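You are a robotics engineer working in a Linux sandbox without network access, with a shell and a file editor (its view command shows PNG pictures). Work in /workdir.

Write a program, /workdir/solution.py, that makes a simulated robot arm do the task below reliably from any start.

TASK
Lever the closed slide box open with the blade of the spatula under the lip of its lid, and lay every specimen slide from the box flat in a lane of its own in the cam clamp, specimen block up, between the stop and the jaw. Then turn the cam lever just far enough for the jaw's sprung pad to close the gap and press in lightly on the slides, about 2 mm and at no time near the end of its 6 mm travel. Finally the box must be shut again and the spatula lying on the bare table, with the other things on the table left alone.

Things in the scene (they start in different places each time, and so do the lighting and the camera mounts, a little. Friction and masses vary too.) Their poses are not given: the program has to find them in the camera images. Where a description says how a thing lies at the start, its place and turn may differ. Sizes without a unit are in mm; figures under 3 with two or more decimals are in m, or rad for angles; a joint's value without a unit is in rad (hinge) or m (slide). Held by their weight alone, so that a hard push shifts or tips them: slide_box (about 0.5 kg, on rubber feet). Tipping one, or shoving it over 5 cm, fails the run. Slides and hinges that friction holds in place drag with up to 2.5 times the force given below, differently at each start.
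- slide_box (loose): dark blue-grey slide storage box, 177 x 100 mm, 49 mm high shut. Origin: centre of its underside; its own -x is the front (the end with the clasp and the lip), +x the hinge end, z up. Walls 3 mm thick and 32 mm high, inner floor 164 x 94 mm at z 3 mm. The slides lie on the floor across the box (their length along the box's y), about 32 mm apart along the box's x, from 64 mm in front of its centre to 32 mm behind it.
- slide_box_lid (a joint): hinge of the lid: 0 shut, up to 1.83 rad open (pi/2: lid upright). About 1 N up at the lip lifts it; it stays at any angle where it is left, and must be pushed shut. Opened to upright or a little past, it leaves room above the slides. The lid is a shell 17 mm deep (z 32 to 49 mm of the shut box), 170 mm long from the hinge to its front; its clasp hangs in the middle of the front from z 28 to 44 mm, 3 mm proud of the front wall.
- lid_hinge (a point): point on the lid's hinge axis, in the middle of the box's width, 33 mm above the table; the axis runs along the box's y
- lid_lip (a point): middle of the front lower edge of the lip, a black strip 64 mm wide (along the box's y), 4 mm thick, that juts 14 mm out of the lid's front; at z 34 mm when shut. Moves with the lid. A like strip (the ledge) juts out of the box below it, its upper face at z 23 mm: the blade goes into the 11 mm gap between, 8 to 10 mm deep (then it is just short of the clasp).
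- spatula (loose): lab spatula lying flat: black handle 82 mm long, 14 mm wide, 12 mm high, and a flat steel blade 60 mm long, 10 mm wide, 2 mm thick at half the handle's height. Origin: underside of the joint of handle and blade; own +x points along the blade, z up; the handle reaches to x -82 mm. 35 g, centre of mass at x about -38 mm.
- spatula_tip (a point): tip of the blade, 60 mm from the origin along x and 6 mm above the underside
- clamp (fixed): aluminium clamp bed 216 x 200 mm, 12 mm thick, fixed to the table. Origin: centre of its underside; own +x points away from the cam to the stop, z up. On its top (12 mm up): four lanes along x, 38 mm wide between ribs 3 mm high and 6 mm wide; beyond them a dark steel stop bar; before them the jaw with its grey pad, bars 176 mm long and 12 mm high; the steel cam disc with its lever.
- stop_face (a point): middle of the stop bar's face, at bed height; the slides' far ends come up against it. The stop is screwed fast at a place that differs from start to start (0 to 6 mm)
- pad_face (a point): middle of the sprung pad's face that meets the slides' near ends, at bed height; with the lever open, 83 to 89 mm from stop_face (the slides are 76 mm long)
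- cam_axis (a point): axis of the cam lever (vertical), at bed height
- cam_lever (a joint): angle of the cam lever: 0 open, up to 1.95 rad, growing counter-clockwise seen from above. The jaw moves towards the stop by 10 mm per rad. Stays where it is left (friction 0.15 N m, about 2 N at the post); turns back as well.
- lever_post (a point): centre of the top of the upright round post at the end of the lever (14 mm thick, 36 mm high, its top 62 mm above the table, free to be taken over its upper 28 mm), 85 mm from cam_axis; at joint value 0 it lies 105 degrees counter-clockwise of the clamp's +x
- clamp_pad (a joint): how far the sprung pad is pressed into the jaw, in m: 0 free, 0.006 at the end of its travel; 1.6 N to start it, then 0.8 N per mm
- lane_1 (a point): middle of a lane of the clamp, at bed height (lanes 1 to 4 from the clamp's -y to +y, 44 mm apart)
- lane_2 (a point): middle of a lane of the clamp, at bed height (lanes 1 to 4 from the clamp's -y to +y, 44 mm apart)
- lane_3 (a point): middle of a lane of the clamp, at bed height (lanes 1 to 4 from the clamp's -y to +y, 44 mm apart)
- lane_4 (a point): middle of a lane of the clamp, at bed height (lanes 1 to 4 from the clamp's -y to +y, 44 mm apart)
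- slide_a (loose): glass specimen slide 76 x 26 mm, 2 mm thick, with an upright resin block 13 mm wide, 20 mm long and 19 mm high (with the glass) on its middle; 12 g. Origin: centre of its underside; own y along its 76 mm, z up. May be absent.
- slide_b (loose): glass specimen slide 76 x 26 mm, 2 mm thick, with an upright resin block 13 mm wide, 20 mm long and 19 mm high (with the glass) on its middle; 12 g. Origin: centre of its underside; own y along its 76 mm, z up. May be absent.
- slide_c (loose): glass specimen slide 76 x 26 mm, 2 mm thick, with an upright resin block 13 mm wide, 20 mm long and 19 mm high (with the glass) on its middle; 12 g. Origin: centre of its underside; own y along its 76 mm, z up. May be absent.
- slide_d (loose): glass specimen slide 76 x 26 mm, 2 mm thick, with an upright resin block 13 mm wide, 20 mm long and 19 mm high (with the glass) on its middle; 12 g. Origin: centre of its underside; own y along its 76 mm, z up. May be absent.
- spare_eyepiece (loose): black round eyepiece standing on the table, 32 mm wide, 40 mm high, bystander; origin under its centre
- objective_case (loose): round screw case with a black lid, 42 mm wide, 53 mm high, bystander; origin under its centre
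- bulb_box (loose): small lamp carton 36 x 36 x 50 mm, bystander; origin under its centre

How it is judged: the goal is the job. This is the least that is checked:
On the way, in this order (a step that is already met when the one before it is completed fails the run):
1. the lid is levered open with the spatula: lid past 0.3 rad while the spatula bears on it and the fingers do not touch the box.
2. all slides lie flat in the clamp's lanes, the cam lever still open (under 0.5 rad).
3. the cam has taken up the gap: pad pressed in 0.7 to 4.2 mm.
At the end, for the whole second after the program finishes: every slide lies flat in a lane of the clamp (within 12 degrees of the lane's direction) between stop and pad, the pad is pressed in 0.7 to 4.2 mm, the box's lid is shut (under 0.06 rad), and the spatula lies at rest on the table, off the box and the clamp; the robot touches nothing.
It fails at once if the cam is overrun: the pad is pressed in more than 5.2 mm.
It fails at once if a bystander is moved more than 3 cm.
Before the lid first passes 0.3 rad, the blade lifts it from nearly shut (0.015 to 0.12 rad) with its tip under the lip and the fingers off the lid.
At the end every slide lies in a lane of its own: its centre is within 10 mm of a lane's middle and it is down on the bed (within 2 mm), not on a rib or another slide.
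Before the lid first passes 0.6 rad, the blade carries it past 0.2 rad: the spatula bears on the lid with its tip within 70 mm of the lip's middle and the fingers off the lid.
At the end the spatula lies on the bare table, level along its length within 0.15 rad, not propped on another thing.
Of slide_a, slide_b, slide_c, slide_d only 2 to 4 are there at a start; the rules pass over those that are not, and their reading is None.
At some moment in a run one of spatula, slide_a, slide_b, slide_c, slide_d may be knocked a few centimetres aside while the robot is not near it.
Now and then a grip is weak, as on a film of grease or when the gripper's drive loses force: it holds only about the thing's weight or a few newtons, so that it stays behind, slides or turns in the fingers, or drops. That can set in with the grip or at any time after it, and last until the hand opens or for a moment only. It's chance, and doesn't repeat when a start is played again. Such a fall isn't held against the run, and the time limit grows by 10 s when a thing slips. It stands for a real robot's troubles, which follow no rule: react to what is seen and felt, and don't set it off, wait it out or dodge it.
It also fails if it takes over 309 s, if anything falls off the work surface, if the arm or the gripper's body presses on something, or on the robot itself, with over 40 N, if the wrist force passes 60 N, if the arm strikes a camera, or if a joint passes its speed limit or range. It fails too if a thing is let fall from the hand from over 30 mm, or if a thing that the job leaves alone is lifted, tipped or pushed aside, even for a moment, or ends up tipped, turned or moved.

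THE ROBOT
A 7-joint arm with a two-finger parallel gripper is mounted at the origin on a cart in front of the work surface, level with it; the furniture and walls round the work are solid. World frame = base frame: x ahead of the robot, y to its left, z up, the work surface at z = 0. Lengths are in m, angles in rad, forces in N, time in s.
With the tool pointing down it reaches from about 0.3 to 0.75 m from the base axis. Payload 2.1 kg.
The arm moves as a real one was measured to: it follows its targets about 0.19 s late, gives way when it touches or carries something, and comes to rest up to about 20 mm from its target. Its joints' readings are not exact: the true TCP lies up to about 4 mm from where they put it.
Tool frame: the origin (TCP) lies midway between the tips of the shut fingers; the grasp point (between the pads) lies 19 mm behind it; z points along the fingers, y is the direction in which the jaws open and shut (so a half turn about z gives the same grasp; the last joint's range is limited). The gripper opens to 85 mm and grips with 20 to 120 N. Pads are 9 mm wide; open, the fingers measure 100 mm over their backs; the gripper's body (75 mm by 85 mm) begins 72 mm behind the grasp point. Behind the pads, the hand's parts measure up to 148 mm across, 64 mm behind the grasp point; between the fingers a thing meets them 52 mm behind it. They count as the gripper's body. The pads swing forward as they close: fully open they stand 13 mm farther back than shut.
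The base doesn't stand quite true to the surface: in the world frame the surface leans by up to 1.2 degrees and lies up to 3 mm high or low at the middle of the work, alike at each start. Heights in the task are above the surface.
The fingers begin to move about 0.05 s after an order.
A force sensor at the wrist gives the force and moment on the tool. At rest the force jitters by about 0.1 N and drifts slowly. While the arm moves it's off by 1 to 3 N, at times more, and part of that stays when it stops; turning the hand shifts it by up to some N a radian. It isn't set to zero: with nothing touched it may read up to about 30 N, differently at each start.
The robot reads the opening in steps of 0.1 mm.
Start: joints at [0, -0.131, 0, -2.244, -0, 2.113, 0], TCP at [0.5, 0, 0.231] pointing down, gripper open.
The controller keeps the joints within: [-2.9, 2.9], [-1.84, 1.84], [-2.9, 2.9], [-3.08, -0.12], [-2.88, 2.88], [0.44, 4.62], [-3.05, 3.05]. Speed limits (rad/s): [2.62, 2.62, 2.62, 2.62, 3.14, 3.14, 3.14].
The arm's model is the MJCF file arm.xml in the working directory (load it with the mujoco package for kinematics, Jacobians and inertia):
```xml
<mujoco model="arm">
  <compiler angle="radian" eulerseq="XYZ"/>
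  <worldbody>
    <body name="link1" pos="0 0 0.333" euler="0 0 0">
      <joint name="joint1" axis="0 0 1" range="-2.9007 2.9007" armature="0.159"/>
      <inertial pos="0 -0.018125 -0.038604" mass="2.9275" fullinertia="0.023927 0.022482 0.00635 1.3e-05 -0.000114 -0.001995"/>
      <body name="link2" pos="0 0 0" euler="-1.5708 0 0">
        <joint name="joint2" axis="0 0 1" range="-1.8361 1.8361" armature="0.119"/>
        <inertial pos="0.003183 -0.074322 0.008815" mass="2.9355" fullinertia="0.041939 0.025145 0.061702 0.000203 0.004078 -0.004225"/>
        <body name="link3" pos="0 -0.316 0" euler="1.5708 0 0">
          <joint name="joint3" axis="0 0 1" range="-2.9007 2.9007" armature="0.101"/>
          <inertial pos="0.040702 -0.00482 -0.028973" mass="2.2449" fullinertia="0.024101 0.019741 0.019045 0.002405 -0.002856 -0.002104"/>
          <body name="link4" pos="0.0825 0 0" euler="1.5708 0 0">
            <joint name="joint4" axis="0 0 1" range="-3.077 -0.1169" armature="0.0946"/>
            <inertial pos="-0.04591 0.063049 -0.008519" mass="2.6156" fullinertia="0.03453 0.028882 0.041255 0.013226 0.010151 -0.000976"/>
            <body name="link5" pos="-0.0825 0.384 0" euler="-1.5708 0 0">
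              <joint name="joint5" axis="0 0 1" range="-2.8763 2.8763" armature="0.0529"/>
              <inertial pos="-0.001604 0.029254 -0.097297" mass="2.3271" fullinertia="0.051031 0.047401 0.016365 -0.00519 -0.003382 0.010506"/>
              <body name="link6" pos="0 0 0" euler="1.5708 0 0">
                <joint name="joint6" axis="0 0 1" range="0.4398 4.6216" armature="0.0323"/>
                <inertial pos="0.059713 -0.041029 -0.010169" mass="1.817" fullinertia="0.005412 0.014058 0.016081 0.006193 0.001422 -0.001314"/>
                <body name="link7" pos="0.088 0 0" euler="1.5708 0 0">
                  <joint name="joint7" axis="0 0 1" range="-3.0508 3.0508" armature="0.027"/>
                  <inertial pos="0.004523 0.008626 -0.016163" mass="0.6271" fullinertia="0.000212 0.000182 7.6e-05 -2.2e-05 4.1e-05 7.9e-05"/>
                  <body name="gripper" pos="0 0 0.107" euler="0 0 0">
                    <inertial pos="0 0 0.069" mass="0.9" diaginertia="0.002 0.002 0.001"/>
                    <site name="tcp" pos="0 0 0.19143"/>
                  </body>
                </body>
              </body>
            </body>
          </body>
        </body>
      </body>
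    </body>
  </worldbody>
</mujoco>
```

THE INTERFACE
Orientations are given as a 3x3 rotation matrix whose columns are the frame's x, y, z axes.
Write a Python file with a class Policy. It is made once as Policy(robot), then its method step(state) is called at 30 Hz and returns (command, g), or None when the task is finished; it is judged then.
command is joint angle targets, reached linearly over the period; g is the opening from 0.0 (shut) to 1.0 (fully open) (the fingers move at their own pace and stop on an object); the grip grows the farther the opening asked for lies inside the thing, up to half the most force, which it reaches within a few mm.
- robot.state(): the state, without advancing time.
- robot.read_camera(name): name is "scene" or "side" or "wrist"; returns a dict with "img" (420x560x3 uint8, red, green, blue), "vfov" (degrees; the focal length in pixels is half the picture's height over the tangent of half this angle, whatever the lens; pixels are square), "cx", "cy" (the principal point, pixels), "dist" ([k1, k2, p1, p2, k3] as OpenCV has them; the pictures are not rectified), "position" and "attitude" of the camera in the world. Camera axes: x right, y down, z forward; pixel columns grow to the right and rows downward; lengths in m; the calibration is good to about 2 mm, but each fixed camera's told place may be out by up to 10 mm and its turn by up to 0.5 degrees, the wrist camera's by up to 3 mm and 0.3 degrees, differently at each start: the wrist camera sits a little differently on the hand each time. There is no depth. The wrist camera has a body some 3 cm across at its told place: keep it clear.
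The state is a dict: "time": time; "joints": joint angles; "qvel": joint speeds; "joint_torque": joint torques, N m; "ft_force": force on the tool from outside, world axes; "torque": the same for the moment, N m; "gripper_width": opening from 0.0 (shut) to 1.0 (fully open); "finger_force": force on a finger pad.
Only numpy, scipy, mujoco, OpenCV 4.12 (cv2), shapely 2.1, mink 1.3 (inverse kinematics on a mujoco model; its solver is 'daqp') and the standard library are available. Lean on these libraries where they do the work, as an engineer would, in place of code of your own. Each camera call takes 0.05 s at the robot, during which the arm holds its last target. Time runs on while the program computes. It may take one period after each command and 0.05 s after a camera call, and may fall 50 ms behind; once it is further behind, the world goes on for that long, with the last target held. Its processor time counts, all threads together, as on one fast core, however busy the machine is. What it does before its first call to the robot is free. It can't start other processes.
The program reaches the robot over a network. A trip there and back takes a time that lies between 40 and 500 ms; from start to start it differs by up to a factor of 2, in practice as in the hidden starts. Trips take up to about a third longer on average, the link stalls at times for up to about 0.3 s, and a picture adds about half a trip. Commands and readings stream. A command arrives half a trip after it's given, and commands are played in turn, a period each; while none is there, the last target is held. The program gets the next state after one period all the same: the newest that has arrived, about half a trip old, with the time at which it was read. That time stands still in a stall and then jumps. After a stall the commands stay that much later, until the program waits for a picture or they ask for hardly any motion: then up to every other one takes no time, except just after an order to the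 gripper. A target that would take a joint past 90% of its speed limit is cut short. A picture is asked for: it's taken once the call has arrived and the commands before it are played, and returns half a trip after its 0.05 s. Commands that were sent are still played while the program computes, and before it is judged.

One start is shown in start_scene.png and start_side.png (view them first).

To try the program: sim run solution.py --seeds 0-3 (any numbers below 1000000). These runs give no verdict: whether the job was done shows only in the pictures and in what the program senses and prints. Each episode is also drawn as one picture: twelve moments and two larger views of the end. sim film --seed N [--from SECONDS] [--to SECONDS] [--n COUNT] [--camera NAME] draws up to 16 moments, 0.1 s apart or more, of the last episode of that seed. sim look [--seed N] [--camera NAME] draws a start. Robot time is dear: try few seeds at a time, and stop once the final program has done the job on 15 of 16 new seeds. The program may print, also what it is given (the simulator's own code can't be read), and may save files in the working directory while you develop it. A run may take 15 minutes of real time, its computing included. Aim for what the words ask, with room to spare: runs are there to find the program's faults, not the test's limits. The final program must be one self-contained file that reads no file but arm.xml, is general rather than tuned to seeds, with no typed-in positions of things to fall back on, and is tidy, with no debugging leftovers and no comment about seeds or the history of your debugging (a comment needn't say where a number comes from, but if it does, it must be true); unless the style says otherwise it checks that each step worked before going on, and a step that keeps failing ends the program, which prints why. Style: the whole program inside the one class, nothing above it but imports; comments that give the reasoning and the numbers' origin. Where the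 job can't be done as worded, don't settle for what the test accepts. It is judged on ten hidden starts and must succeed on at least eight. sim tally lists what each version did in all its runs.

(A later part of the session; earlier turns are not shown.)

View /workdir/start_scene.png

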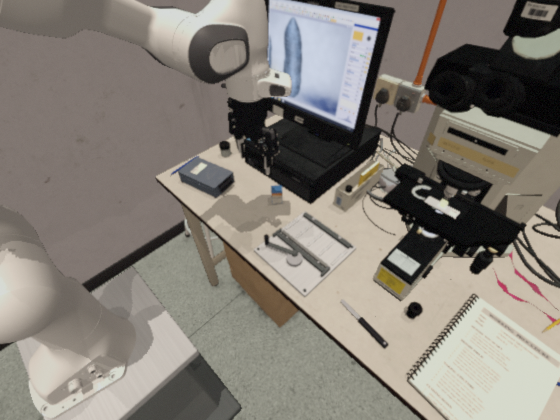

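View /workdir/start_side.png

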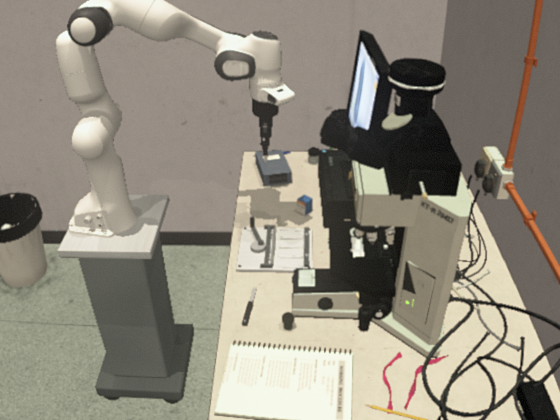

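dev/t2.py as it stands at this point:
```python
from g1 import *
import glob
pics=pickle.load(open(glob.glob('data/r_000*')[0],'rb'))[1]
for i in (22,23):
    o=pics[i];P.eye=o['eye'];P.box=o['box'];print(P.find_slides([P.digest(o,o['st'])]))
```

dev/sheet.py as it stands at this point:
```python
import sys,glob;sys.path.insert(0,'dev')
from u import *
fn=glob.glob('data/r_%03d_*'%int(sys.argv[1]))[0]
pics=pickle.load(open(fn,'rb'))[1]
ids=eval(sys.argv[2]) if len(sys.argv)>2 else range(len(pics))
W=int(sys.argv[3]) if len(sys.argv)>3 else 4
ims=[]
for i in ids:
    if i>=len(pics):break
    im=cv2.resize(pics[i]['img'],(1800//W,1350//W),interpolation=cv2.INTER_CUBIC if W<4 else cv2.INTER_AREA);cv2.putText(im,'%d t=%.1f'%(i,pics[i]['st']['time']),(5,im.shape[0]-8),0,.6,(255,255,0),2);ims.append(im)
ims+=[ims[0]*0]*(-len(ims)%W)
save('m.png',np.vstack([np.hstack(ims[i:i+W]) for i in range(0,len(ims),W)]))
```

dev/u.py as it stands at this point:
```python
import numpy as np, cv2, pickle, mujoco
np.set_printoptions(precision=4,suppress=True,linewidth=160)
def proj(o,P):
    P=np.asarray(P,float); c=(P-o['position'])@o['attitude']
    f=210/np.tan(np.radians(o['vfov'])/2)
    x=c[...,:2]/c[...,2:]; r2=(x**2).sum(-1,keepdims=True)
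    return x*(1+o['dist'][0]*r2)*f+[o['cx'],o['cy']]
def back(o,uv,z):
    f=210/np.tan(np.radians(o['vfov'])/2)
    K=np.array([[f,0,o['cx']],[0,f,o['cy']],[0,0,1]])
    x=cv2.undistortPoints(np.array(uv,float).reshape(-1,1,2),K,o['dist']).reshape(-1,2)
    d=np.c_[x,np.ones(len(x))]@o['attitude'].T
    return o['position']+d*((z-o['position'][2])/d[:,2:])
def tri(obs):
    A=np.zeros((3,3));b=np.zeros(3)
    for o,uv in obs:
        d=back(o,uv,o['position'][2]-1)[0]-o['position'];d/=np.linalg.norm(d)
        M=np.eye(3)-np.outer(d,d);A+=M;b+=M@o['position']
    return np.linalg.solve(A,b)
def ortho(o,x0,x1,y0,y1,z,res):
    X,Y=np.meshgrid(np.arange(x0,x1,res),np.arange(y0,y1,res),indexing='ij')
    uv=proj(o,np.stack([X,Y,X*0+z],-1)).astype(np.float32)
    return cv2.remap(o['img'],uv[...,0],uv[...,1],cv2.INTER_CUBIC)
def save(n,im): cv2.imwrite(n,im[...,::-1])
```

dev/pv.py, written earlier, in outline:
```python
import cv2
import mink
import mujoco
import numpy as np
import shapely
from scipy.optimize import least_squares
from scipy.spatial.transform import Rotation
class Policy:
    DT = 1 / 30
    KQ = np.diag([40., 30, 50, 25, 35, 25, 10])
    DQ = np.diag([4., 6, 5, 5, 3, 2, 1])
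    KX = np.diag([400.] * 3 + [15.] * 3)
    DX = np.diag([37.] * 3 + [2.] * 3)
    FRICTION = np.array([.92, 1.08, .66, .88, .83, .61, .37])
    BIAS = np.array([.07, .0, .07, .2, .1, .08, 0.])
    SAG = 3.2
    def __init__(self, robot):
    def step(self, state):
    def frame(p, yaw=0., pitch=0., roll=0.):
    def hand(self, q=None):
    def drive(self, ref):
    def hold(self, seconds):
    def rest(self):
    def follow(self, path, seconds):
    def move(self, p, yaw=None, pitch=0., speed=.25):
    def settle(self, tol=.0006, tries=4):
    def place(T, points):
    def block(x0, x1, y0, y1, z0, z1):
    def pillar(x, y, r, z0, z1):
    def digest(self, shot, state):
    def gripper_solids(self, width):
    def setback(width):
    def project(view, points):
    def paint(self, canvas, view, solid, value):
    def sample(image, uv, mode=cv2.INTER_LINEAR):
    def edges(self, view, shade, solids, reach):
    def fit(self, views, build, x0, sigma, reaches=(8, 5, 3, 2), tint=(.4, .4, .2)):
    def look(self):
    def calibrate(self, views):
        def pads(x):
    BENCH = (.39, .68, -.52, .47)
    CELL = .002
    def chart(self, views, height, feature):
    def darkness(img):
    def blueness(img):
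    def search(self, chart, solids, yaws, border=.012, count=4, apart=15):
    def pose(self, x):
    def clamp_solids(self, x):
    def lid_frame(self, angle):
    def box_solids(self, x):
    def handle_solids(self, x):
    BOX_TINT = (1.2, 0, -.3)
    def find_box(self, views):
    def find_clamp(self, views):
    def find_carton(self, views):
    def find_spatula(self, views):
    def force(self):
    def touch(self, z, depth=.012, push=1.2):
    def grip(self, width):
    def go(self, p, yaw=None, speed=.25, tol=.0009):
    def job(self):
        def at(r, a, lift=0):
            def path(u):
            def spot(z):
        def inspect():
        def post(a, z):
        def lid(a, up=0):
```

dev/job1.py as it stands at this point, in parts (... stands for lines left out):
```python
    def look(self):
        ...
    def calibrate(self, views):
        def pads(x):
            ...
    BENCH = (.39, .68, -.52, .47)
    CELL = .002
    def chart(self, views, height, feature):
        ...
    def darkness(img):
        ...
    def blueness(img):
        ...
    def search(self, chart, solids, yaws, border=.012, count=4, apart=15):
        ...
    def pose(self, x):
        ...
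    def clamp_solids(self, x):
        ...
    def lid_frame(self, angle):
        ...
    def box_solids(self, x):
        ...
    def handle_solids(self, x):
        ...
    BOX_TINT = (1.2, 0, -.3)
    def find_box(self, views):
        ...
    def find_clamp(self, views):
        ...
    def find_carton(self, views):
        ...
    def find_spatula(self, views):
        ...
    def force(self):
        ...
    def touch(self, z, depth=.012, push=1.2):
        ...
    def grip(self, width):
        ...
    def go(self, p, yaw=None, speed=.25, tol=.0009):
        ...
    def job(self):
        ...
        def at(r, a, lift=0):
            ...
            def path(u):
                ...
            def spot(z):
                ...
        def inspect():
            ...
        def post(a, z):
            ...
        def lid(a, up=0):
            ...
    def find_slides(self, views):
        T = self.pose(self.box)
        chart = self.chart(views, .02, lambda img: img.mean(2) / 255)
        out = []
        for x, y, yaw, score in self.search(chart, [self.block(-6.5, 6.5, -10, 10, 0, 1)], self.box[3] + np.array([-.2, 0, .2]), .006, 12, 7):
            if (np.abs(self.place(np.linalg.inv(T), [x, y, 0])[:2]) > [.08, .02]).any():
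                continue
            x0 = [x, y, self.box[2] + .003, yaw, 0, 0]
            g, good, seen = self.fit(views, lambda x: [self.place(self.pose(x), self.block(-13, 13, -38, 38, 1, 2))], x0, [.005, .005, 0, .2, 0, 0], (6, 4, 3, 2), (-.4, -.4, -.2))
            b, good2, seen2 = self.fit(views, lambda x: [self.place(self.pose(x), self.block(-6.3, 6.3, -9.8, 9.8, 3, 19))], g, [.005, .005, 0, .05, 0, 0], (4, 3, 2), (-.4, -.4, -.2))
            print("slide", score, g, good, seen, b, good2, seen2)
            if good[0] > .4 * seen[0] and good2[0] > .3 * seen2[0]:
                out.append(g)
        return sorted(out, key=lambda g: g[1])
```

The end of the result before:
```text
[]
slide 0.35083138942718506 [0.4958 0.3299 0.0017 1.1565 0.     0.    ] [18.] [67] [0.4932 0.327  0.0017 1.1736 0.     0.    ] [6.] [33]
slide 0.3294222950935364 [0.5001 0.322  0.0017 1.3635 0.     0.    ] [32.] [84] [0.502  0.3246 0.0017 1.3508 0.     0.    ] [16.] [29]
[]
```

```bash
cd /workdir; cat >> dev/t2.py <<'E'
ims=[]
for i in (22,23):
    o=pics[i];v=P.digest(o,o['st']);ch=P.chart([v],.02,lambda img: img.mean(2)/255)
    c=P.search(ch,[P.block(-6.5, 6.5, -10, 10, 0, 1)], P.box[3] + np.array([-.2, 0, .2]), .006, 12, 7);print(np.array(c),P.box)
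    ims.append(cv2.resize(ch[:,300:]*255,None,fx=4,fy=4,interpolation=0).astype(np.uint8))
cv2.imwrite('m.png',np.hstack(ims))
E
python dev/t2.py
```

View /workdir/m.png

```text
[]
slide 0.35083138942718506 [0.4958 0.3299 0.0017 1.1565 0.     0.    ] [18.] [67] [0.4932 0.327  0.0017 1.1736 0.     0.    ] [6.] [33]
slide 0.3294222950935364 [0.5001 0.322  0.0017 1.3635 0.     0.    ] [32.] [84] [0.502  0.3246 0.0017 1.3508 0.     0.    ] [16.] [29]
[]
[[0.67   0.34   1.5666 0.4517]
 [0.622  0.146  1.3666 0.4216]
 [0.448  0.362  1.3666 0.3618]
 [0.408  0.386  1.1666 0.3531]
 [0.57   0.336  1.5666 0.3483]
 [0.67   0.288  1.5666 0.3384]
 [0.508  0.17   1.3666 0.3214]
 [0.58   0.336  1.3666 0.3178]
 [0.602  0.15   1.3666 0.2872]
 [0.554  0.16   1.3666 0.2834]
 [0.648  0.336  1.5666 0.2828]
 [0.526  0.166  1.3666 0.2806]] [ 0.4937  0.2984 -0.0013  1.3666  0.      0.      0.    ]
[[0.67   0.316  1.5666 0.4528]
 [0.626  0.156  1.3666 0.4165]
 [0.564  0.362  1.3666 0.3806]
 [0.594  0.312  1.3666 0.3797]
 [0.412  0.38   1.1666 0.3726]
 [0.54   0.174  1.3666 0.3656]
 [0.492  0.33   1.1666 0.3508]
 [0.67   0.29   1.5666 0.3403]
 [0.5    0.322  1.1666 0.3294]
 [0.478  0.336  1.3666 0.329 ]
 [0.528  0.324  1.3666 0.326 ]
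 [0.444  0.358  1.1666 0.3099]] [ 0.4937  0.2984 -0.0013  1.3666  0.      0.      0.    ]
```

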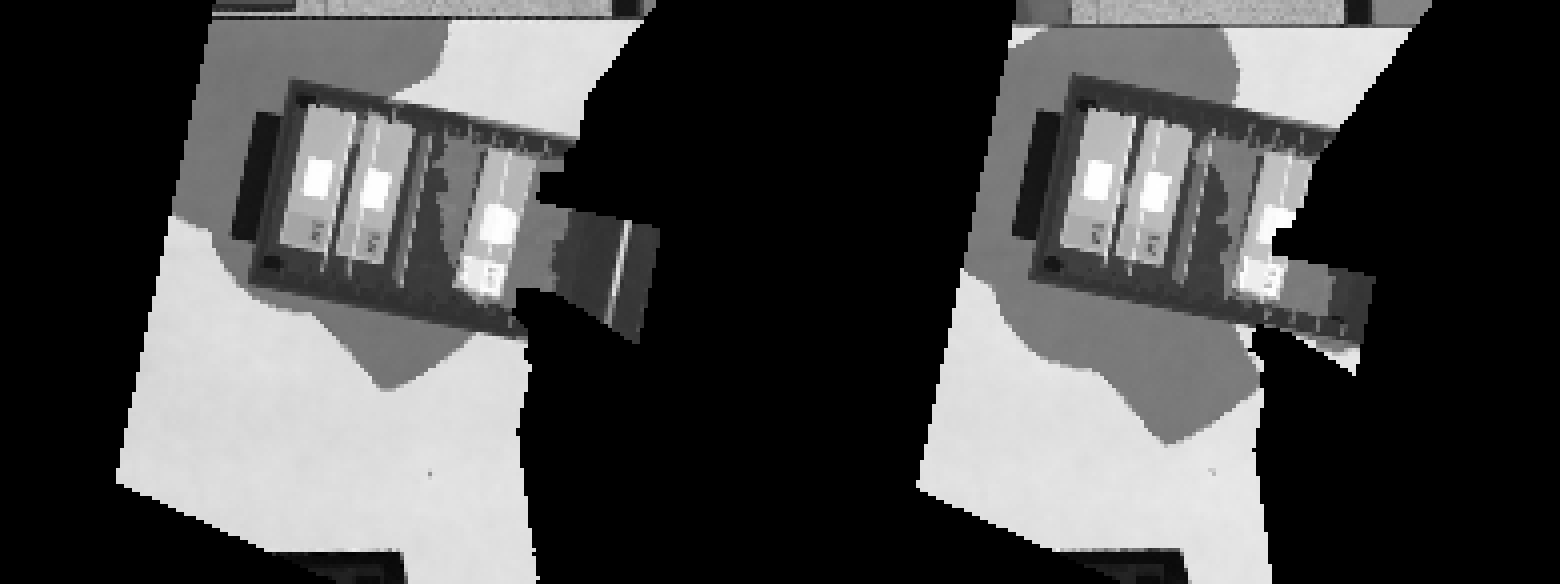

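```bash
cd /workdir; sed -i 's|lambda img: img.mean(2) / 255)|lambda img: cv2.morphologyEx(img.mean(2) / 255, cv2.MORPH_TOPHAT, np.ones((11, 11))) * (img.mean(2) > 225))|' dev/job1.py; cat dev/ctl.py dev/vis.py dev/job1.py > dev/pv.py; cat dev/pv.py dev/tail.py > dev/p3.py; python dev/t2.py | head -12
```

```text
slide 0.3199002742767334 [0.5033 0.3316 0.0017 1.3216 0.     0.    ] [77.] [79] [0.5026 0.3314 0.0017 1.3229 0.     0.    ] [23.] [30]
slide 0.29401299357414246 [0.4843 0.2645 0.0017 1.4631 0.     0.    ] [23.] [85] [0.484  0.267  0.0017 1.4446 0.     0.    ] [16.] [30]
slide 0.29401299357414246 [0.4841 0.2646 0.0017 1.4642 0.     0.    ] [24.] [85] [0.484  0.267  0.0017 1.4455 0.     0.    ] [17.] [30]
slide 0.22614073753356934 [0.4793 0.2374 0.0017 1.3598 0.     0.    ] [77.] [89] [0.4783 0.2379 0.0017 1.3623 0.     0.    ] [26.] [30]
slide 0.22614073753356934 [0.4793 0.2374 0.0017 1.3597 0.     0.    ] [77.] [89] [0.4783 0.2379 0.0017 1.3623 0.     0.    ] [26.] [30]
[array([0.4793, 0.2374, 0.0017, 1.3598, 0.    , 0.    ]), array([0.4793, 0.2374, 0.0017, 1.3597, 0.    , 0.    ]), array([0.5033, 0.3316, 0.0017, 1.3216, 0.    , 0.    ])]
slide 0.27571535110473633 [0.484  0.2657 0.0017 1.445  0.     0.    ] [26.] [101] [0.4855 0.2674 0.0017 1.4381 0.     0.    ] [13.] [35]
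slide 0.23137295246124268 [0.5005 0.3278 0.0017 1.1573 0.     0.    ] [20.] [69] [0.5005 0.3252 0.0017 1.1781 0.     0.    ] [8.] [29]
slide 0.19935129582881927 [0.4784 0.238  0.0017 1.3662 0.     0.    ] [91.] [105] [0.4788 0.2381 0.0017 1.3612 0.     0.    ] [28.] [37]
slide 0.19935129582881927 [0.4784 0.238  0.0017 1.3672 0.     0.    ] [87.] [105] [0.4788 0.2381 0.0017 1.3616 0.     0.    ] [28.] [37]
[array([0.4784, 0.238 , 0.0017, 1.3662, 0.    , 0.    ]), array([0.4784, 0.238 , 0.0017, 1.3672, 0.    , 0.    ])]
[[0.67   0.34   1.5666 0.4517]
```

```bash
cd /workdir; sed -i 's|self.box\[3\] + np.array(\[-.2, 0, .2\])|[self.box[3]]|' dev/job1.py; cat dev/ctl.py dev/vis.py dev/job1.py > dev/pv.py; cat dev/pv.py dev/tail.py > dev/p3.py; python dev/t2.py | head -6|cut -c1-150;  sim run dev/p3.py --seeds 1; python dev/sheet.py 1 'range(14,42)'
```

View /workdir/m.png

```text
slide 0.3199002742767334 [0.5033 0.3316 0.0017 1.3216 0.     0.    ] [77.] [79] [0.5026 0.3314 0.0017 1.3229 0.     0.    ] [23.] [30]
slide 0.2834927439689636 [0.4852 0.268  0.0017 1.3341 0.     0.    ] [82.] [85] [0.484  0.2677 0.0017 1.3277 0.     0.    ] [18.] [30]
slide 0.2834927439689636 [0.4852 0.268  0.0017 1.3341 0.     0.    ] [82.] [85] [0.484  0.2677 0.0017 1.3277 0.     0.    ] [18.] [30]
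slide 0.20729568600654602 [0.4793 0.2374 0.0017 1.3592 0.     0.    ] [78.] [89] [0.4784 0.2379 0.0017 1.362  0.     0.    ] [26.] [30]
[array([0.4793, 0.2374, 0.0017, 1.3592, 0.    , 0.    ]), array([0.4852, 0.268 , 0.0017, 1.3341, 0.    , 0.    ]), array([0.4852, 0.268 , 0.0017, 1.33
slide 0.2610528767108917 [0.4844 0.2685 0.0017 1.3352 0.     0.    ] [99.] [101] [0.4856 0.2677 0.0017 1.3495 0.     0.    ] [15.] [35]
seed 1: ran (33.72 s, 2.15 s of it while the program computed)
  peaks (forces smoothed over 0.04 s; joint_speed as a share of its limit): {'wrist_N': 46.49, 'joint_speed': 0.66}
  printed:
    eye [-1.4291 -1.8459  0.1728] [ 97. 120.] [100 120]
    box 0.06717176735401154 [ 0.5647  0.3028 -0.      1.7155  0.      0.      0.    ] [134.  24.   2.   7.] [157  27  42  27] [np.float64(167.0), np.float64(130.0)]
    clamp 0.24387699365615845 [ 0.5354 -0.1024 -0.0001 -0.0695 -0.0067 -0.005   0.1942 83.6747  0.    ] [ 99. 114. 128.  33.  88.  25.  19.  35.   0.   8.   0.   6.] [140 171 169  37  93  27  20  39   0   8   0  10]
    carton 0.5920000000000001 0.118 0.07309390604496002
      spatula 0.47525671124458313 [ 0.5076 -0.3679  0.      1.8889  0.      0.    ] [51.] [56] 125.471344
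      spatula 0.47525671124458313 [ 0.5333 -0.4458  0.     -1.2527  0.      0.    ] [51.] [56] -125.46355
      spatula 0.4124298095703125 [ 0.5964 -0.4558  0.      3.0383  0.      0.    ] [24.] [56] 2.2519531
      spatula 0.4124298095703125 [ 0.6779 -0.4641  0.     -0.1025  0.      0.    ] [25.] [56] -2.137043
      spatula 0.37547463178634644 [0.6792 0.0205 0.     1.5794 0.     0.    ] [24.] [61] 149.45183
      spatula 0.37547463178634644 [ 0.6799 -0.0614  0.     -1.563   0.      0.    ] [24.] [61] -149.70996
      spatula 0.37547463178634644 [0.679 0.021 0.    1.583 0.    0.   ] [23.] [59] 147.6071
      spatula 0.37547463178634644 [ 0.6799 -0.0609  0.     -1.5609  0.      0.    ] [23.] [59] -146.92642
    [ 0.5089 -0.3663  0.      1.8905  0.      0.    ] [87.] [93]
       touch -0.0027 0.0024384174065916753 [-3.7696  1.2822  5.253 ]
    [ 0.5092 -0.366   0.0031  1.8886  0.      0.    ] [89.] [95]
    width 9.949180327868852
    [[-1.     -0.0026  0.0051 -0.0315]
     [-0.0026  1.     -0.0051  0.0033]
     [-0.0051 -0.0051 -1.      0.0031]
     [ 0.      0.      0.      1.    ]]
    plan -0.02 0.5 0.017279100850042948
    [ 0.5644  0.3045 -0.0016  1.7179  0.      0.      0.    ] [34. 13. 21. 40.] [34 16 25 40]
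    [ 0.5644  0.3048 -0.0015  1.7168  0.      0.      0.    ] [30. 10. 14. 47.] [30 19 22 47]
       touch 0.032296639513966025 0.049831200727122715 [ 16.1037   6.1058 -15.0522]
       touch 0.029296639513966025 0.049711972069115484 [ 15.6523   6.2141 -13.5621]
       touch 0.026296639513966026 0.04967858315928658 [ 14.7957   5.9352 -12.8244]
       touch 0.023296639513966027 0.04968693021020351 [ 14.7231   5.8857 -12.8245]
    Traceback (most recent call last):
      File "/workdir/dev/p3.py", line 594, in step
        try: o = super().step(state)
                 ~~~~~~~~~~~~^^^^^^^
      File "/workdir/dev/p3.py", line 45, in step
        next(self.script)
        ~~~~^^^^^^^^^^^^^
      File "/workdir/dev/p3.py", line 459, in job
        dz = z - at(.177, 0, .006)[2]; print("lip dz", dz)
             ~~^~~~~~~~~~~~~~~~~~~~~~
    TypeError: unsupported operand type(s) for -: 'NoneType' and 'float'
    
    saved data/r_001_1.4970.pkl
seed 1 drawn, picture: /workdir/pics/film_5_1.png
1 run
Traceback (most recent call last):
  File "/workdir/dev/sheet.py", line 11, in <module>
    ims+=[ims[0]*0]*(-len(ims)%W)
          ~~~^^^
IndexError: list index out of range
```

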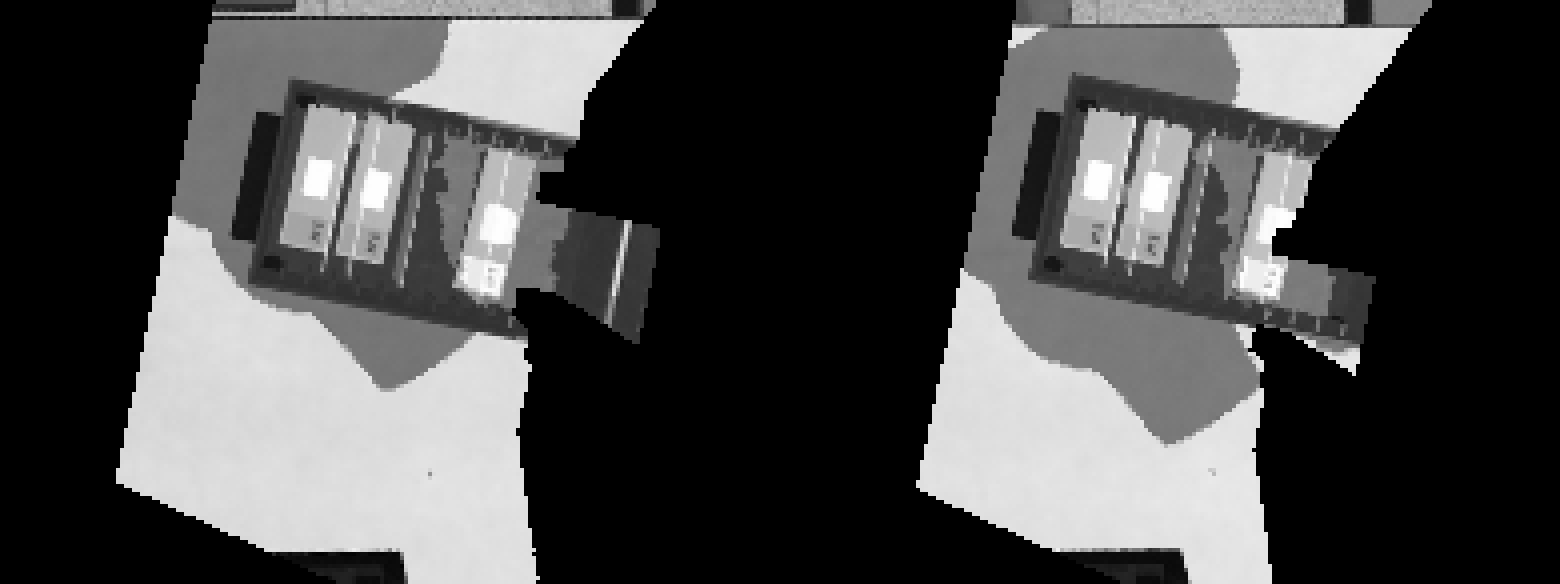

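```bash
cd /workdir; python dev/sheet.py 1 'range(4,10)' 3; sim film --seed 1 --from 20 --to 32 --n 6 --camera side; sim film --seed 1 --from 20 --to 32 --n 6 --camera scene
```

View /workdir/m.png

View /workdir/pics/film_5_1.png

```text
picture: /workdir/pics/part_0_1.png
picture: /workdir/pics/part_1_1.png
```

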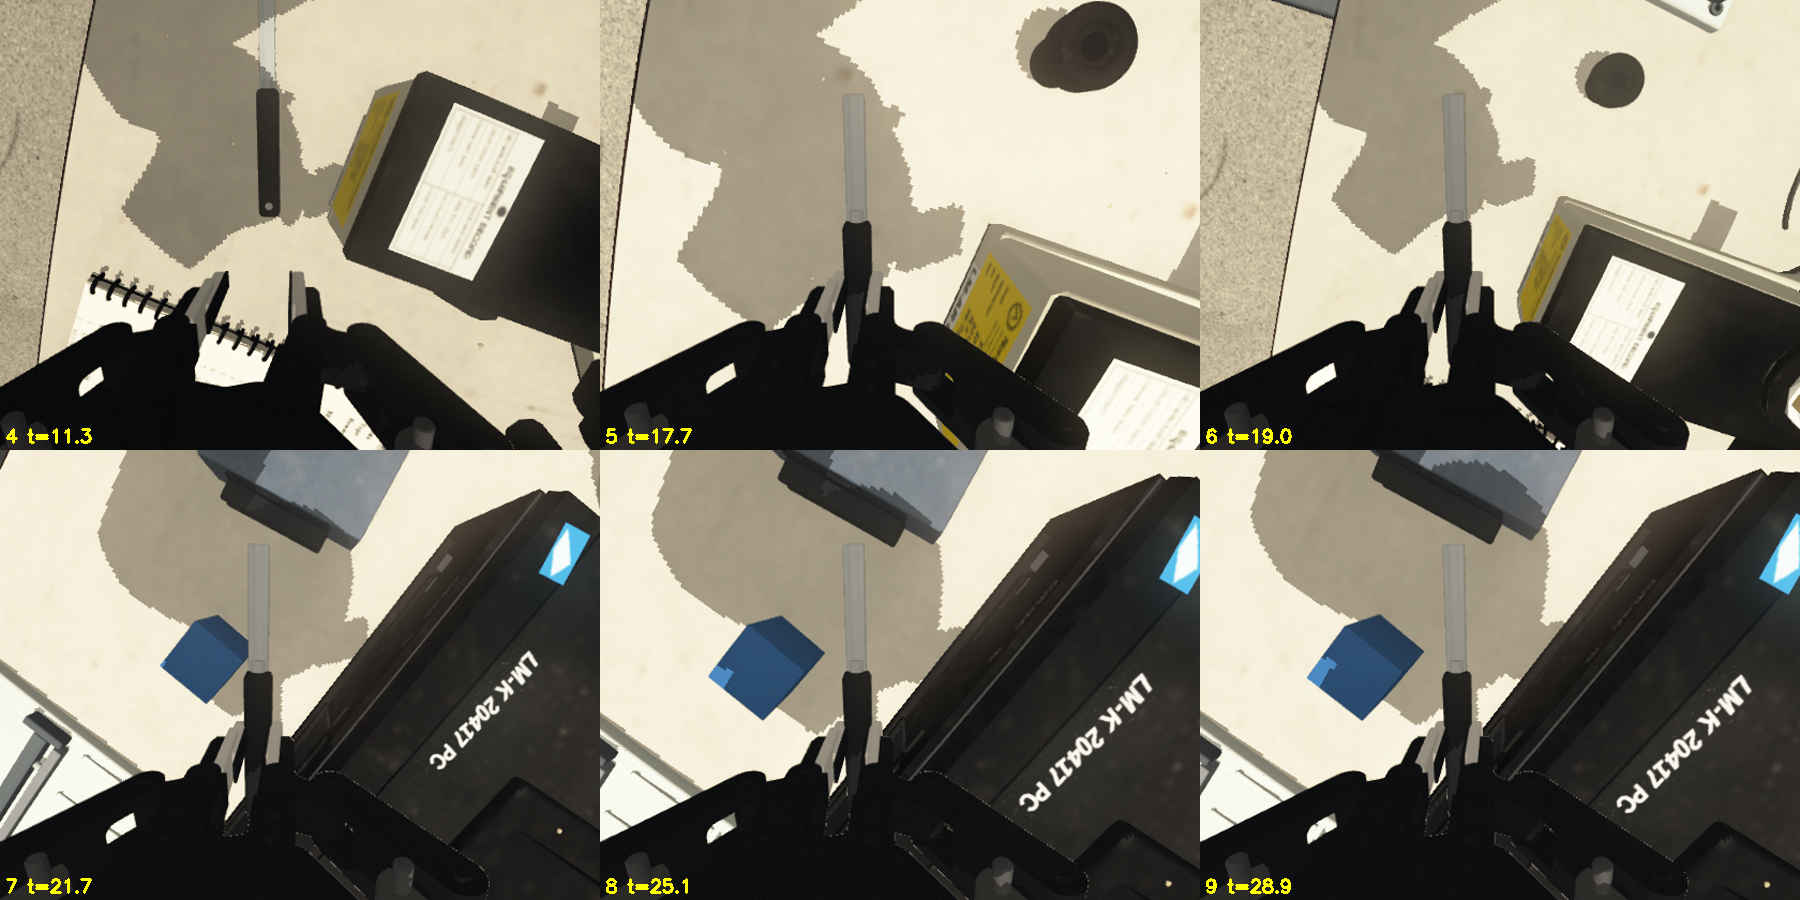

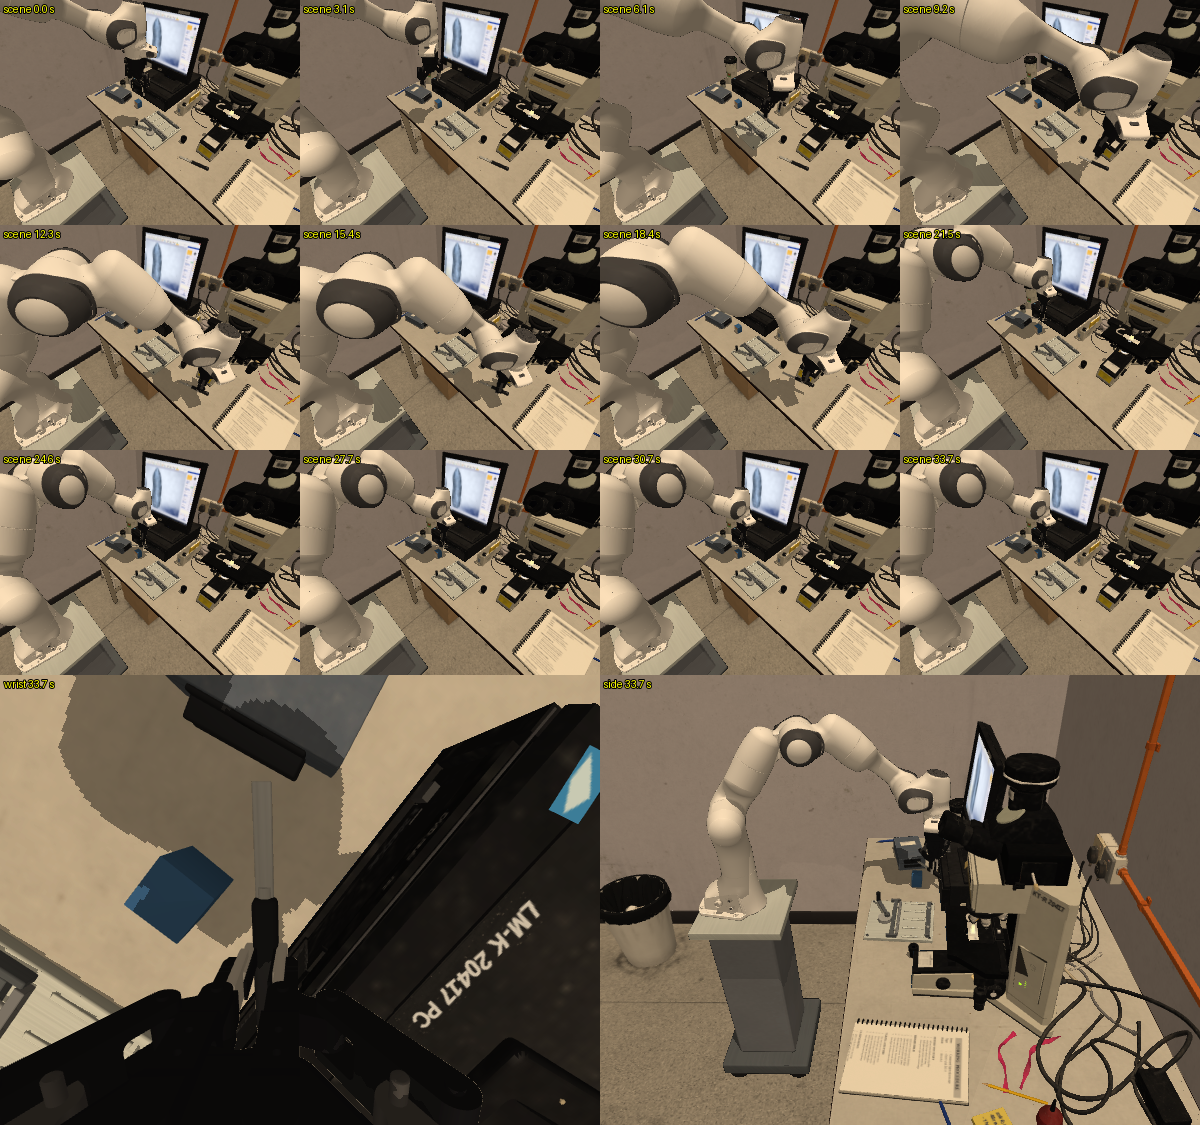

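```bash
cd /workdir; cat > dev/lg.py <<'E'
import sys,glob;sys.path.insert(0,'dev')
from u import *; import pv
P=pv.Policy(None)
log,pics,notes=pickle.load(open(glob.glob('data/r_%03d*'%int(sys.argv[1]))[0],'rb'))[:3]
t0,t1=float(sys.argv[2]),float(sys.argv[3])
for st,c,g,ref in log[::int(sys.argv[4]) if len(sys.argv)>4 else 3]:
    if t0<st['time']<t1:
        P.data.qpos[:]=st['joints'];mujoco.mj_forward(P.model,P.data);J=np.zeros((6,7));mujoco.mj_jacBody(P.model,P.data,J[:3],J[3:],P.model.body('gripper').id)
        tau=(P.KQ+J.T@P.KX@J)@(c-st['joints'])-J[2]*P.SAG-P.BIAS
        print('%.2f'%st['time'],(ref[:3]*1e3).round(1),((P.hand(st['joints'])[:3,3]-ref[:3])*1e3).round(1),st['ft_force'].round(1),'%.0f %.1f %.0f'%(g*85,st['gripper_width']*85,st['finger_force']),(tau/P.FRICTION).round(2),(st['qvel']*1e3).round())
for t,k,o in notes: print('%.1f %d %.2f %.2f'%(t,k,o[0]*1e3,o[1]*1e3),end=' | ')
E
python dev/lg.py 1 11.8 18
```

```text
11.86 [ 518.3 -394.8   25. ] [  8.  -20.5  12.2] [-2.4 -8.9 -4.2] 32 32.0 0 [ 4.03  1.17  3.26 -7.66  0.13  2.11  1.51] [ 155. -181.    2. -674.   -0.  496.  151.]
11.97 [ 518.3 -394.8   25. ] [ 4.  -6.2  2.1] [-1.4 -9.2 -5.1] 32 32.0 0 [ 1.81 -0.72  0.96 -3.48  0.03  1.48  1.17] [  83. -101.   -1. -377.    1.  295.   87.]
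12.07 [ 518.3 -394.8   25. ] [ 2.2 -1.1 -1.3] [-1.8 -9.1 -4.8] 32 32.0 0 [ 0.77 -1.5  -0.13 -1.53  0.01  1.21  1.01] [  11.  -45.   -2. -110.   -1.   83.   19.]
12.17 [ 518.3 -394.8   25. ] [ 1.3 -0.2 -1.3] [-1.7 -9.7 -4.5] 32 32.0 0 [ 0.71 -1.45 -0.18 -1.14  0.    1.13  0.97] [  0. -34.  -1. -53.   1.  20.   4.]
12.26 [ 518.3 -394.8   25. ] [ 0.7  0.4 -0.9] [-1.8 -9.5 -4.2] 32 32.0 0 [ 0.69 -1.32 -0.21 -0.98  0.    1.11  0.96] [  3. -25.  -0. -32.   1.   8.   2.]
12.37 [ 518.3 -394.8   25. ] [ 0.3  0.7 -0.6] [-1.8 -9.8 -4.2] 32 32.0 0 [ 0.65 -1.19 -0.25 -0.9   0.    1.1   0.96] [  2. -14.  -0. -15.   1.   2.  -0.]
12.47 [ 518.3 -394.8   25. ] [ 0.2  0.9 -0.4] [-1.8 -9.8 -4. ] 32 32.0 0 [ 0.63 -1.12 -0.27 -0.88  0.    1.08  0.95] [ 0. -5. -1. -6. -0.  1.  0.]
12.57 [ 518.3 -394.8   25. ] [ 0.1  1.  -0.3] [-1.8 -9.8 -4. ] 32 32.0 0 [-1.37 -0.11  0.73  1.15  0.    1.17 -1.05] [ 1. -0.  0. -2.  1.  2.  0.]
12.66 [ 518.3 -394.8   25. ] [ 0.1  1.  -0.4] [-1.9 -9.7 -4. ] 32 32.0 0 [-1.37 -0.13  0.73  1.17  0.    1.17 -1.04] [ 0.  1. -0. -1. -1.  0. -1.]
12.77 [ 518.3 -394.8   25. ] [ 0.1  1.  -0.4] [-2.  -9.7 -3.9] 32 32.0 0 [-1.36 -0.12  0.73  1.17  0.    1.15 -1.04] [-5.  0.  3.  1. -1.  5. -3.]
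12.87 [ 518.3 -394.8   25. ] [ 0.2  0.6 -0.2] [-1.8 -9.7 -4.2] 32 32.0 0 [-1.26 -0.06  0.79  1.08  0.    1.1  -1.03] [-7.  1.  3.  3.  1. -1. -4.]
12.97 [ 518.3 -394.8   24.8] [0.2 0.3 0.1] [-1.7 -9.6 -4.1] 32 32.0 0 [-1.22  1.9   0.84  0.56 -0.01  0.98 -1.04] [-5. -1.  1.  3.  1. -0. -4.]
13.06 [ 518.3 -394.8   17.9] [0.1 0.1 7.1] [-1.8 -9.8 -4.1] 32 32.0 0 [-1.16  8.72  0.86 -3.05 -0.03  0.87 -1.04] [-2. -1. -0.  0.  0.  0. -2.]
13.17 [ 518.3 -394.8    8.4] [ 0.1  0.1 16.6] [-1.8 -9.6 -4. ] 32 32.0 0 [-1.12  4.17  0.98 -0.93  0.02  1.51 -1.05] [-1.  1.  0.  1.  0.  1. -0.]
13.27 [ 518.3 -394.8    7. ] [-0.1  0.2 14.9] [-1.2 -9.1 -2.8] 32 32.0 0 [-1.13  4.62  0.92 -1.27  0.    1.36 -1.04] [ -1. 136.   0.   8.  -0. 114.  -0.]
13.37 [ 518.3 -394.8    7. ] [-0.3  0.4  5.5] [-1.6 -9.4 -5. ] 32 32.0 0 [-1.12  2.6   0.92  0.1  -0.    1.23 -1.03] [ -0. 159.  -0.   5.   1. 145.  -1.]
13.47 [ 518.3 -394.8    6.3] [-0.7  0.5  2. ] [-2.7 -9.3 -4.4] 32 32.0 0 [-1.07  3.82  0.95 -0.33 -0.01  1.09 -1.01] [ -7.   3.   0.   2.   1.   6. -10.]
13.57 [ 518.3 -394.8    1.1] [-0.8  0.1  7.1] [-2.1 -9.4 -3.8] 32 32.0 0 [-0.93  5.14  1.11 -1.02 -0.01  1.2  -1.  ] [-4.  2.  1.  1.  0.  7. -1.]
13.67 [ 518.3 -394.8   -2.6] [-0.9  0.  10.5] [-2.4 -9.4 -2.8] 32 32.0 0 [-0.88  2.19  1.19  0.3   0.02  1.47 -1.  ] [-2. 14.  0.  1. -1. 13.  0.]
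13.77 [ 518.3 -394.8   -2.7] [-1.8  0.   7.7] [-4.9 -9.2 -1.7] 32 32.0 0 [-0.7   3.22  1.36 -0.1  -0.    1.43 -0.99] [-19.  76.  -0.  -1.   1.  33. -18.]
13.87 [ 518.3 -394.8   -2.7] [-2.5 -0.4  5.5] [-5.7 -8.1 -1.8] 32 32.0 0 [-0.34  2.57  1.6   0.34 -0.01  1.46 -0.88] [-11. -13.   4.   8.   4.   4. -12.]
13.97 [ 518.3 -394.8   -2.7] [-2.5 -1.1  5.8] [-4.5 -9.2 -2.6] 32 32.0 0 [-0.16  2.66  1.79  0.22 -0.01  1.38 -0.88] [-5.  7.  1. -1. -1.  9.  0.]
14.07 [ 518.3 -394.8   -2.7] [-2.7 -1.3  5.1] [-5.2 -7.9  1.2] 32 32.0 2 [-0.05  2.46  1.9   0.35 -0.02  1.39 -0.89] [-1. -7.  4.  2. -7. -8. -4.]
14.17 [ 518.3 -394.8   -2.7] [-2.7 -1.2  5.1] [-5.7 -8.   0.8] 32 32.0 2 [-0.07  2.46  1.87  0.34 -0.01  1.39 -0.85] [ 0.  1.  0.  1. -1. -0. -3.]
14.26 [ 518.3 -394.8   -2.6] [-2.7 -1.3  5. ] [-5.8 -8.1  0.7] 32 32.0 2 [-0.04  0.06  1.9   0.53 -0.   -0.64 -0.84] [ 1.  0. -0. -0. -0. -0. -1.]
14.37 [ 518.4 -394.7    0.4] [-2.8 -1.4  2. ] [-5.8 -8.1  0.7] 32 32.0 2 [ 2.14 -2.93  2.04  0.01  0.03 -0.58  1.3 ] [-1.  1. -2.  1. -0. -0. -1.]
14.47 [ 518.5 -394.5    4.5] [-2.9 -1.5 -2.1] [-5.7 -8.1  0.5] 32 32.0 2 [ 2.03 -0.91  1.89 -0.87  0.02 -0.85  1.37] [ 1. -1. -0. -1.  0.  0.  0.]
14.57 [ 518.6 -394.5    5.1] [-2.9 -1.3 -2.1] [-3.  -9.6 -4.7] 32 32.0 0 [ 2.03 -1.35  1.9  -0.53  0.   -0.78  1.24] [ 13. -33.   1. -23.   3.  -1.  33.]
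14.67 [ 518.6 -394.5    5.1] [-2.3 -0.  -0.5] [-3.  -9.7 -3.7] 32 32.0 0 [ 1.6  -1.17  1.44 -0.55 -0.02 -0.78  1.08] [ 24. -31.  -1. -15.  -0. -22.  35.]
14.76 [ 518.6 -394.5    5.1] [-2.2  0.9 -0.4] [-3.4 -9.6 -3.2] 32 32.0 0 [ 1.32 -1.14  1.15 -0.49 -0.03 -0.71  0.99] [  6.   2.  -0. -12.   0.  -1.   8.]
14.87 [ 518.6 -394.5    5.1] [-2.3  1.2 -0.5] [-3.3 -9.7 -4. ] 32 32.0 0 [ 1.26 -1.2   1.08 -0.4  -0.03 -0.66  0.98] [-0. -2.  1.  0.  1. -3.  1.]
14.97 [ 518.6 -394.5    5.1] [-2.4  1.3 -0.5] [-3.2 -9.6 -4.1] 32 32.0 0 [ 1.53  0.79 -0.86  1.64 -0.03  1.41 -0.02] [ 1. -1. -1. -0.  1. -0. -1.]
15.07 [ 518.6 -394.5    5.1] [-2.4  1.2 -0.5] [-3.2 -9.6 -4. ] 32 32.0 0 [ 1.53  0.79 -0.86  1.63 -0.03  1.4  -0.02] [-0. -2.  1. -1. -0. -0.  2.]
15.17 [ 518.6 -394.5    5.1] [-2.4  1.1 -0.5] [-3.4 -9.4 -4.1] 32 32.0 0 [ 1.47  0.82 -0.75  1.6  -0.02  1.39 -0.02] [ 30.   0. -29.   3.   0.  -1.  -1.]
15.27 [ 518.6 -394.5    5.1] [-2.5  0.9 -0.4] [-3.6 -9.2 -4. ] 32 32.0 0 [ 1.31  0.83 -0.58  1.59  0.01  1.39  0.  ] [ 20.  -0. -21.   0.   0.  -0.   0.]
15.36 [ 518.6 -394.5    5.1] [-2.5  0.9 -0.4] [-3.5 -9.4 -4.1] 32 32.0 0 [ 1.24  0.83 -0.51  1.58  0.02  1.39  0.01] [ 8.  1. -8.  1. -1.  1. -1.]
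15.46 [ 518.6 -394.5    5.1] [-2.5  0.8 -0.4] [-3.5 -9.3 -4. ] 32 32.0 0 [-1.1   0.69  1.49  2.11  0.02  1.71  0.01] [ 1.  0. -1.  1.  1. -0.  0.]
15.53 [ 518.6 -394.5    5.1] [-2.5  0.8 -0.4] [-3.5 -9.3 -4.1] 32 32.0 0 [-1.1   0.69  1.49  2.12  0.02  1.71  0.01] [-0. -0.  1. -0. -1. -1. -0.]
15.67 [ 518.6 -394.5    5.1] [-2.4  0.7 -0.3] [-3.9 -9.  -4.3] 32 32.0 0 [-1.08  0.72  1.49  2.07  0.02  1.69  0.01] [-14.  -0.  11.   6.  -1.   1.   3.]
15.77 [ 518.6 -394.5    5.1] [-2.2  0.2  0.1] [-3.5 -8.9 -4.4] 32 32.0 0 [-0.85  0.84  1.55  1.9  -0.01  1.62 -0.03] [-20.  -0.  13.  13.  -1.   1.   1.]
15.87 [ 518.6 -394.5    5.1] [-1.9 -0.5  0.5] [-3.8 -9.4 -4.2] 32 32.0 0 [-0.64  0.99  1.66  1.71 -0.02  1.54 -0.06] [-9. -1.  6.  8.  1.  0.  0.]
15.97 [ 518.6 -394.5    5.1] [-1.8 -0.8  0.8] [-3.8 -9.2 -4.2] 32 32.0 0 [ 1.62  1.26  2.46  1.67 -0.03  1.63 -0.07] [-3. -1.  2.  2.  1. -1.  1.]
16.05 [ 518.6 -394.5    5.1] [-1.7 -0.8  0.8] [-3.8 -9.2 -4.2] 32 32.0 0 [ 1.63  1.27  2.46  1.65 -0.03  1.62 -0.08] [0. 1. 1. 1. 0. 1. 2.]
16.17 [ 518.6 -394.5    5.1] [-1.7 -0.8  0.8] [-4.4 -9.4 -3.9] 32 32.0 0 [ 1.62  1.27  2.43  1.65 -0.03  1.62 -0.07] [ 0.  3.  3.  2. -1.  2.  0.]
16.27 [ 518.6 -394.5    5.1] [-1.6 -0.8  0.7] [-4.9 -9.4 -3.6] 32 32.0 0 [ 1.6   1.26  2.41  1.65 -0.03  1.62 -0.07] [-0.  1. -1.  1. -0. -1. -1.]
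16.37 [ 518.6 -394.5    5.1] [-1.6 -0.8  0.7] [-4.8 -9.5 -3.6] 32 32.0 0 [ 2.1   1.45  3.13  1.7  -0.03  1.73 -0.07] [ 0. -0. -1.  0.  0. -1.  0.]
16.46 [ 518.6 -394.5    5.1] [-1.6 -0.8  0.7] [-4.8 -9.5 -3.6] 32 32.0 0 [ 2.1   1.46  3.12  1.69 -0.02  1.73 -0.07] [ 0.  0.  0. -0. -0. -0. -1.]
16.54 [ 518.6 -394.5    5.1] [-1.6 -0.8  0.7] [-5.8 -9.6 -3. ] 32 32.0 0 [ 2.09  1.44  3.09  1.69 -0.03  1.72 -0.07] [-1.  2.  1.  1. -0.  3. -0.]
16.66 [ 518.6 -394.5    5.1] [-1.5 -0.8  0.7] [-5.7 -9.5 -3.1] 0 32.0 0 [ 2.18  1.54  3.23  1.81 -0.03  1.83 -0.07] [ 1. -0.  1.  0. -0. -0.  0.]
16.77 [ 518.6 -394.5    5.1] [-1.6 -0.8  0.7] [-5.7 -9.6 -3.1] 0 32.0 0 [ 2.2   1.53  3.25  1.81 -0.03  1.83 -0.07] [ 0.  0. -0.  0. -1. -1.  1.]
16.87 [ 518.6 -394.5    5.1] [ 0.2 -0.7  0.7] [-2.6 -9.5 -4.3] 0 22.4 0 [ 1.9   1.59  2.74  1.57 -0.02  1.55 -0.01] [ 4. 32. 31. 39. -0. 43. -1.]
16.97 [ 518.6 -394.5    5.1] [ 3.1 -0.3  1. ] [ -3.5 -10.3  -3. ] 0 9.9 62 [1.27 1.72 1.85 1.12 0.   1.24 0.1 ] [15.  8.  6. 40. 23. -5.  1.]
17.07 [ 518.6 -394.5    5.1] [ 3.7 -0.3  1.3] [-3.9 -9.6 -2.9] 0 9.9 62 [1.16 1.8  1.72 1.   0.01 1.19 0.12] [-1.  1. -0.  0.  1.  2.  1.]
17.17 [ 518.6 -394.5    5.1] [ 3.7 -0.3  1.3] [-3.9 -9.8 -2.9] 0 9.9 62 [1.16 1.8  1.72 1.   0.01 1.19 0.12] [-1.  0. -0.  1.  0.  0. -2.]
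17.26 [ 518.6 -394.5    5.1] [ 3.7 -0.3  1.3] [-3.9 -9.7 -2.9] 0 9.9 62 [1.16 1.8  1.72 1.   0.01 1.19 0.12] [-0. -0. -0. -0. -0.  0. -0.]
17.36 [ 518.6 -394.5    5.1] [ 3.7 -0.3  1.3] [-3.8 -9.7 -2.8] 0 9.9 62 [1.15 1.8  1.71 1.   0.01 1.19 0.12] [-0.  0. -0.  1.  0. -1.  1.]
17.47 [ 518.6 -394.5    5.3] [ 3.7 -0.3  1.2] [-3.9 -9.7 -2.9] 0 9.9 62 [ 0.77 -1.06  0.57  0.97  0.01 -1.5   0.11] [ 1. -1.  0. -1.  1.  1. -1.]
17.77 [ 518.6 -394.5   10.8] [ 3.7 -0.3 -4.4] [-3.9 -9.7 -2.9] 0 9.9 62 [ 0.8  -8.79  0.66  2.49  0.04 -1.19  0.11] [-2.  0. -0.  0.  0.  0. -1.]
17.88 [ 518.6 -394.5   27.6] [  3.5  -0.2 -21.2] [ -2.2 -10.1  -4.4] 0 9.9 62 [  0.78 -15.7    0.63   6.75   0.03  -1.26   0.11] [  1.  -4.   1.   2.  -0. -56.   1.]
17.98 [ 518.6 -394.5   51.7] [  2.5   0.9 -42.8] [-2.  -9.6 -6.5] 0 9.9 62 [  0.67 -19.7    0.49  12.81  -0.    -1.46   0.12] [   5. -143.   -1.  -39.    1. -129.    1.]
12.5 0 1.04 1.27 | 13.0 1 0.35 0.25 | 14.9 0 2.73 4.85 | 15.4 1 2.64 5.05 | 16.0 2 2.10 2.68 | 16.3 3 1.97 2.50 | 16.6 4 1.86 2.30 | 22.5 0 9.99 10.85 | 23.2 1 9.27 5.71 | 23.7 2 9.34 8.31 | 24.2 3 9.28 11.12 | 24.5 4 9.07 10.95 | 25.9 0 20.10 24.35 | 26.5 1 20.50 29.64 | 27.1 2 17.85 29.99 | 27.8 3 19.98 22.55 | 28.4 4 20.06 28.48 |
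```

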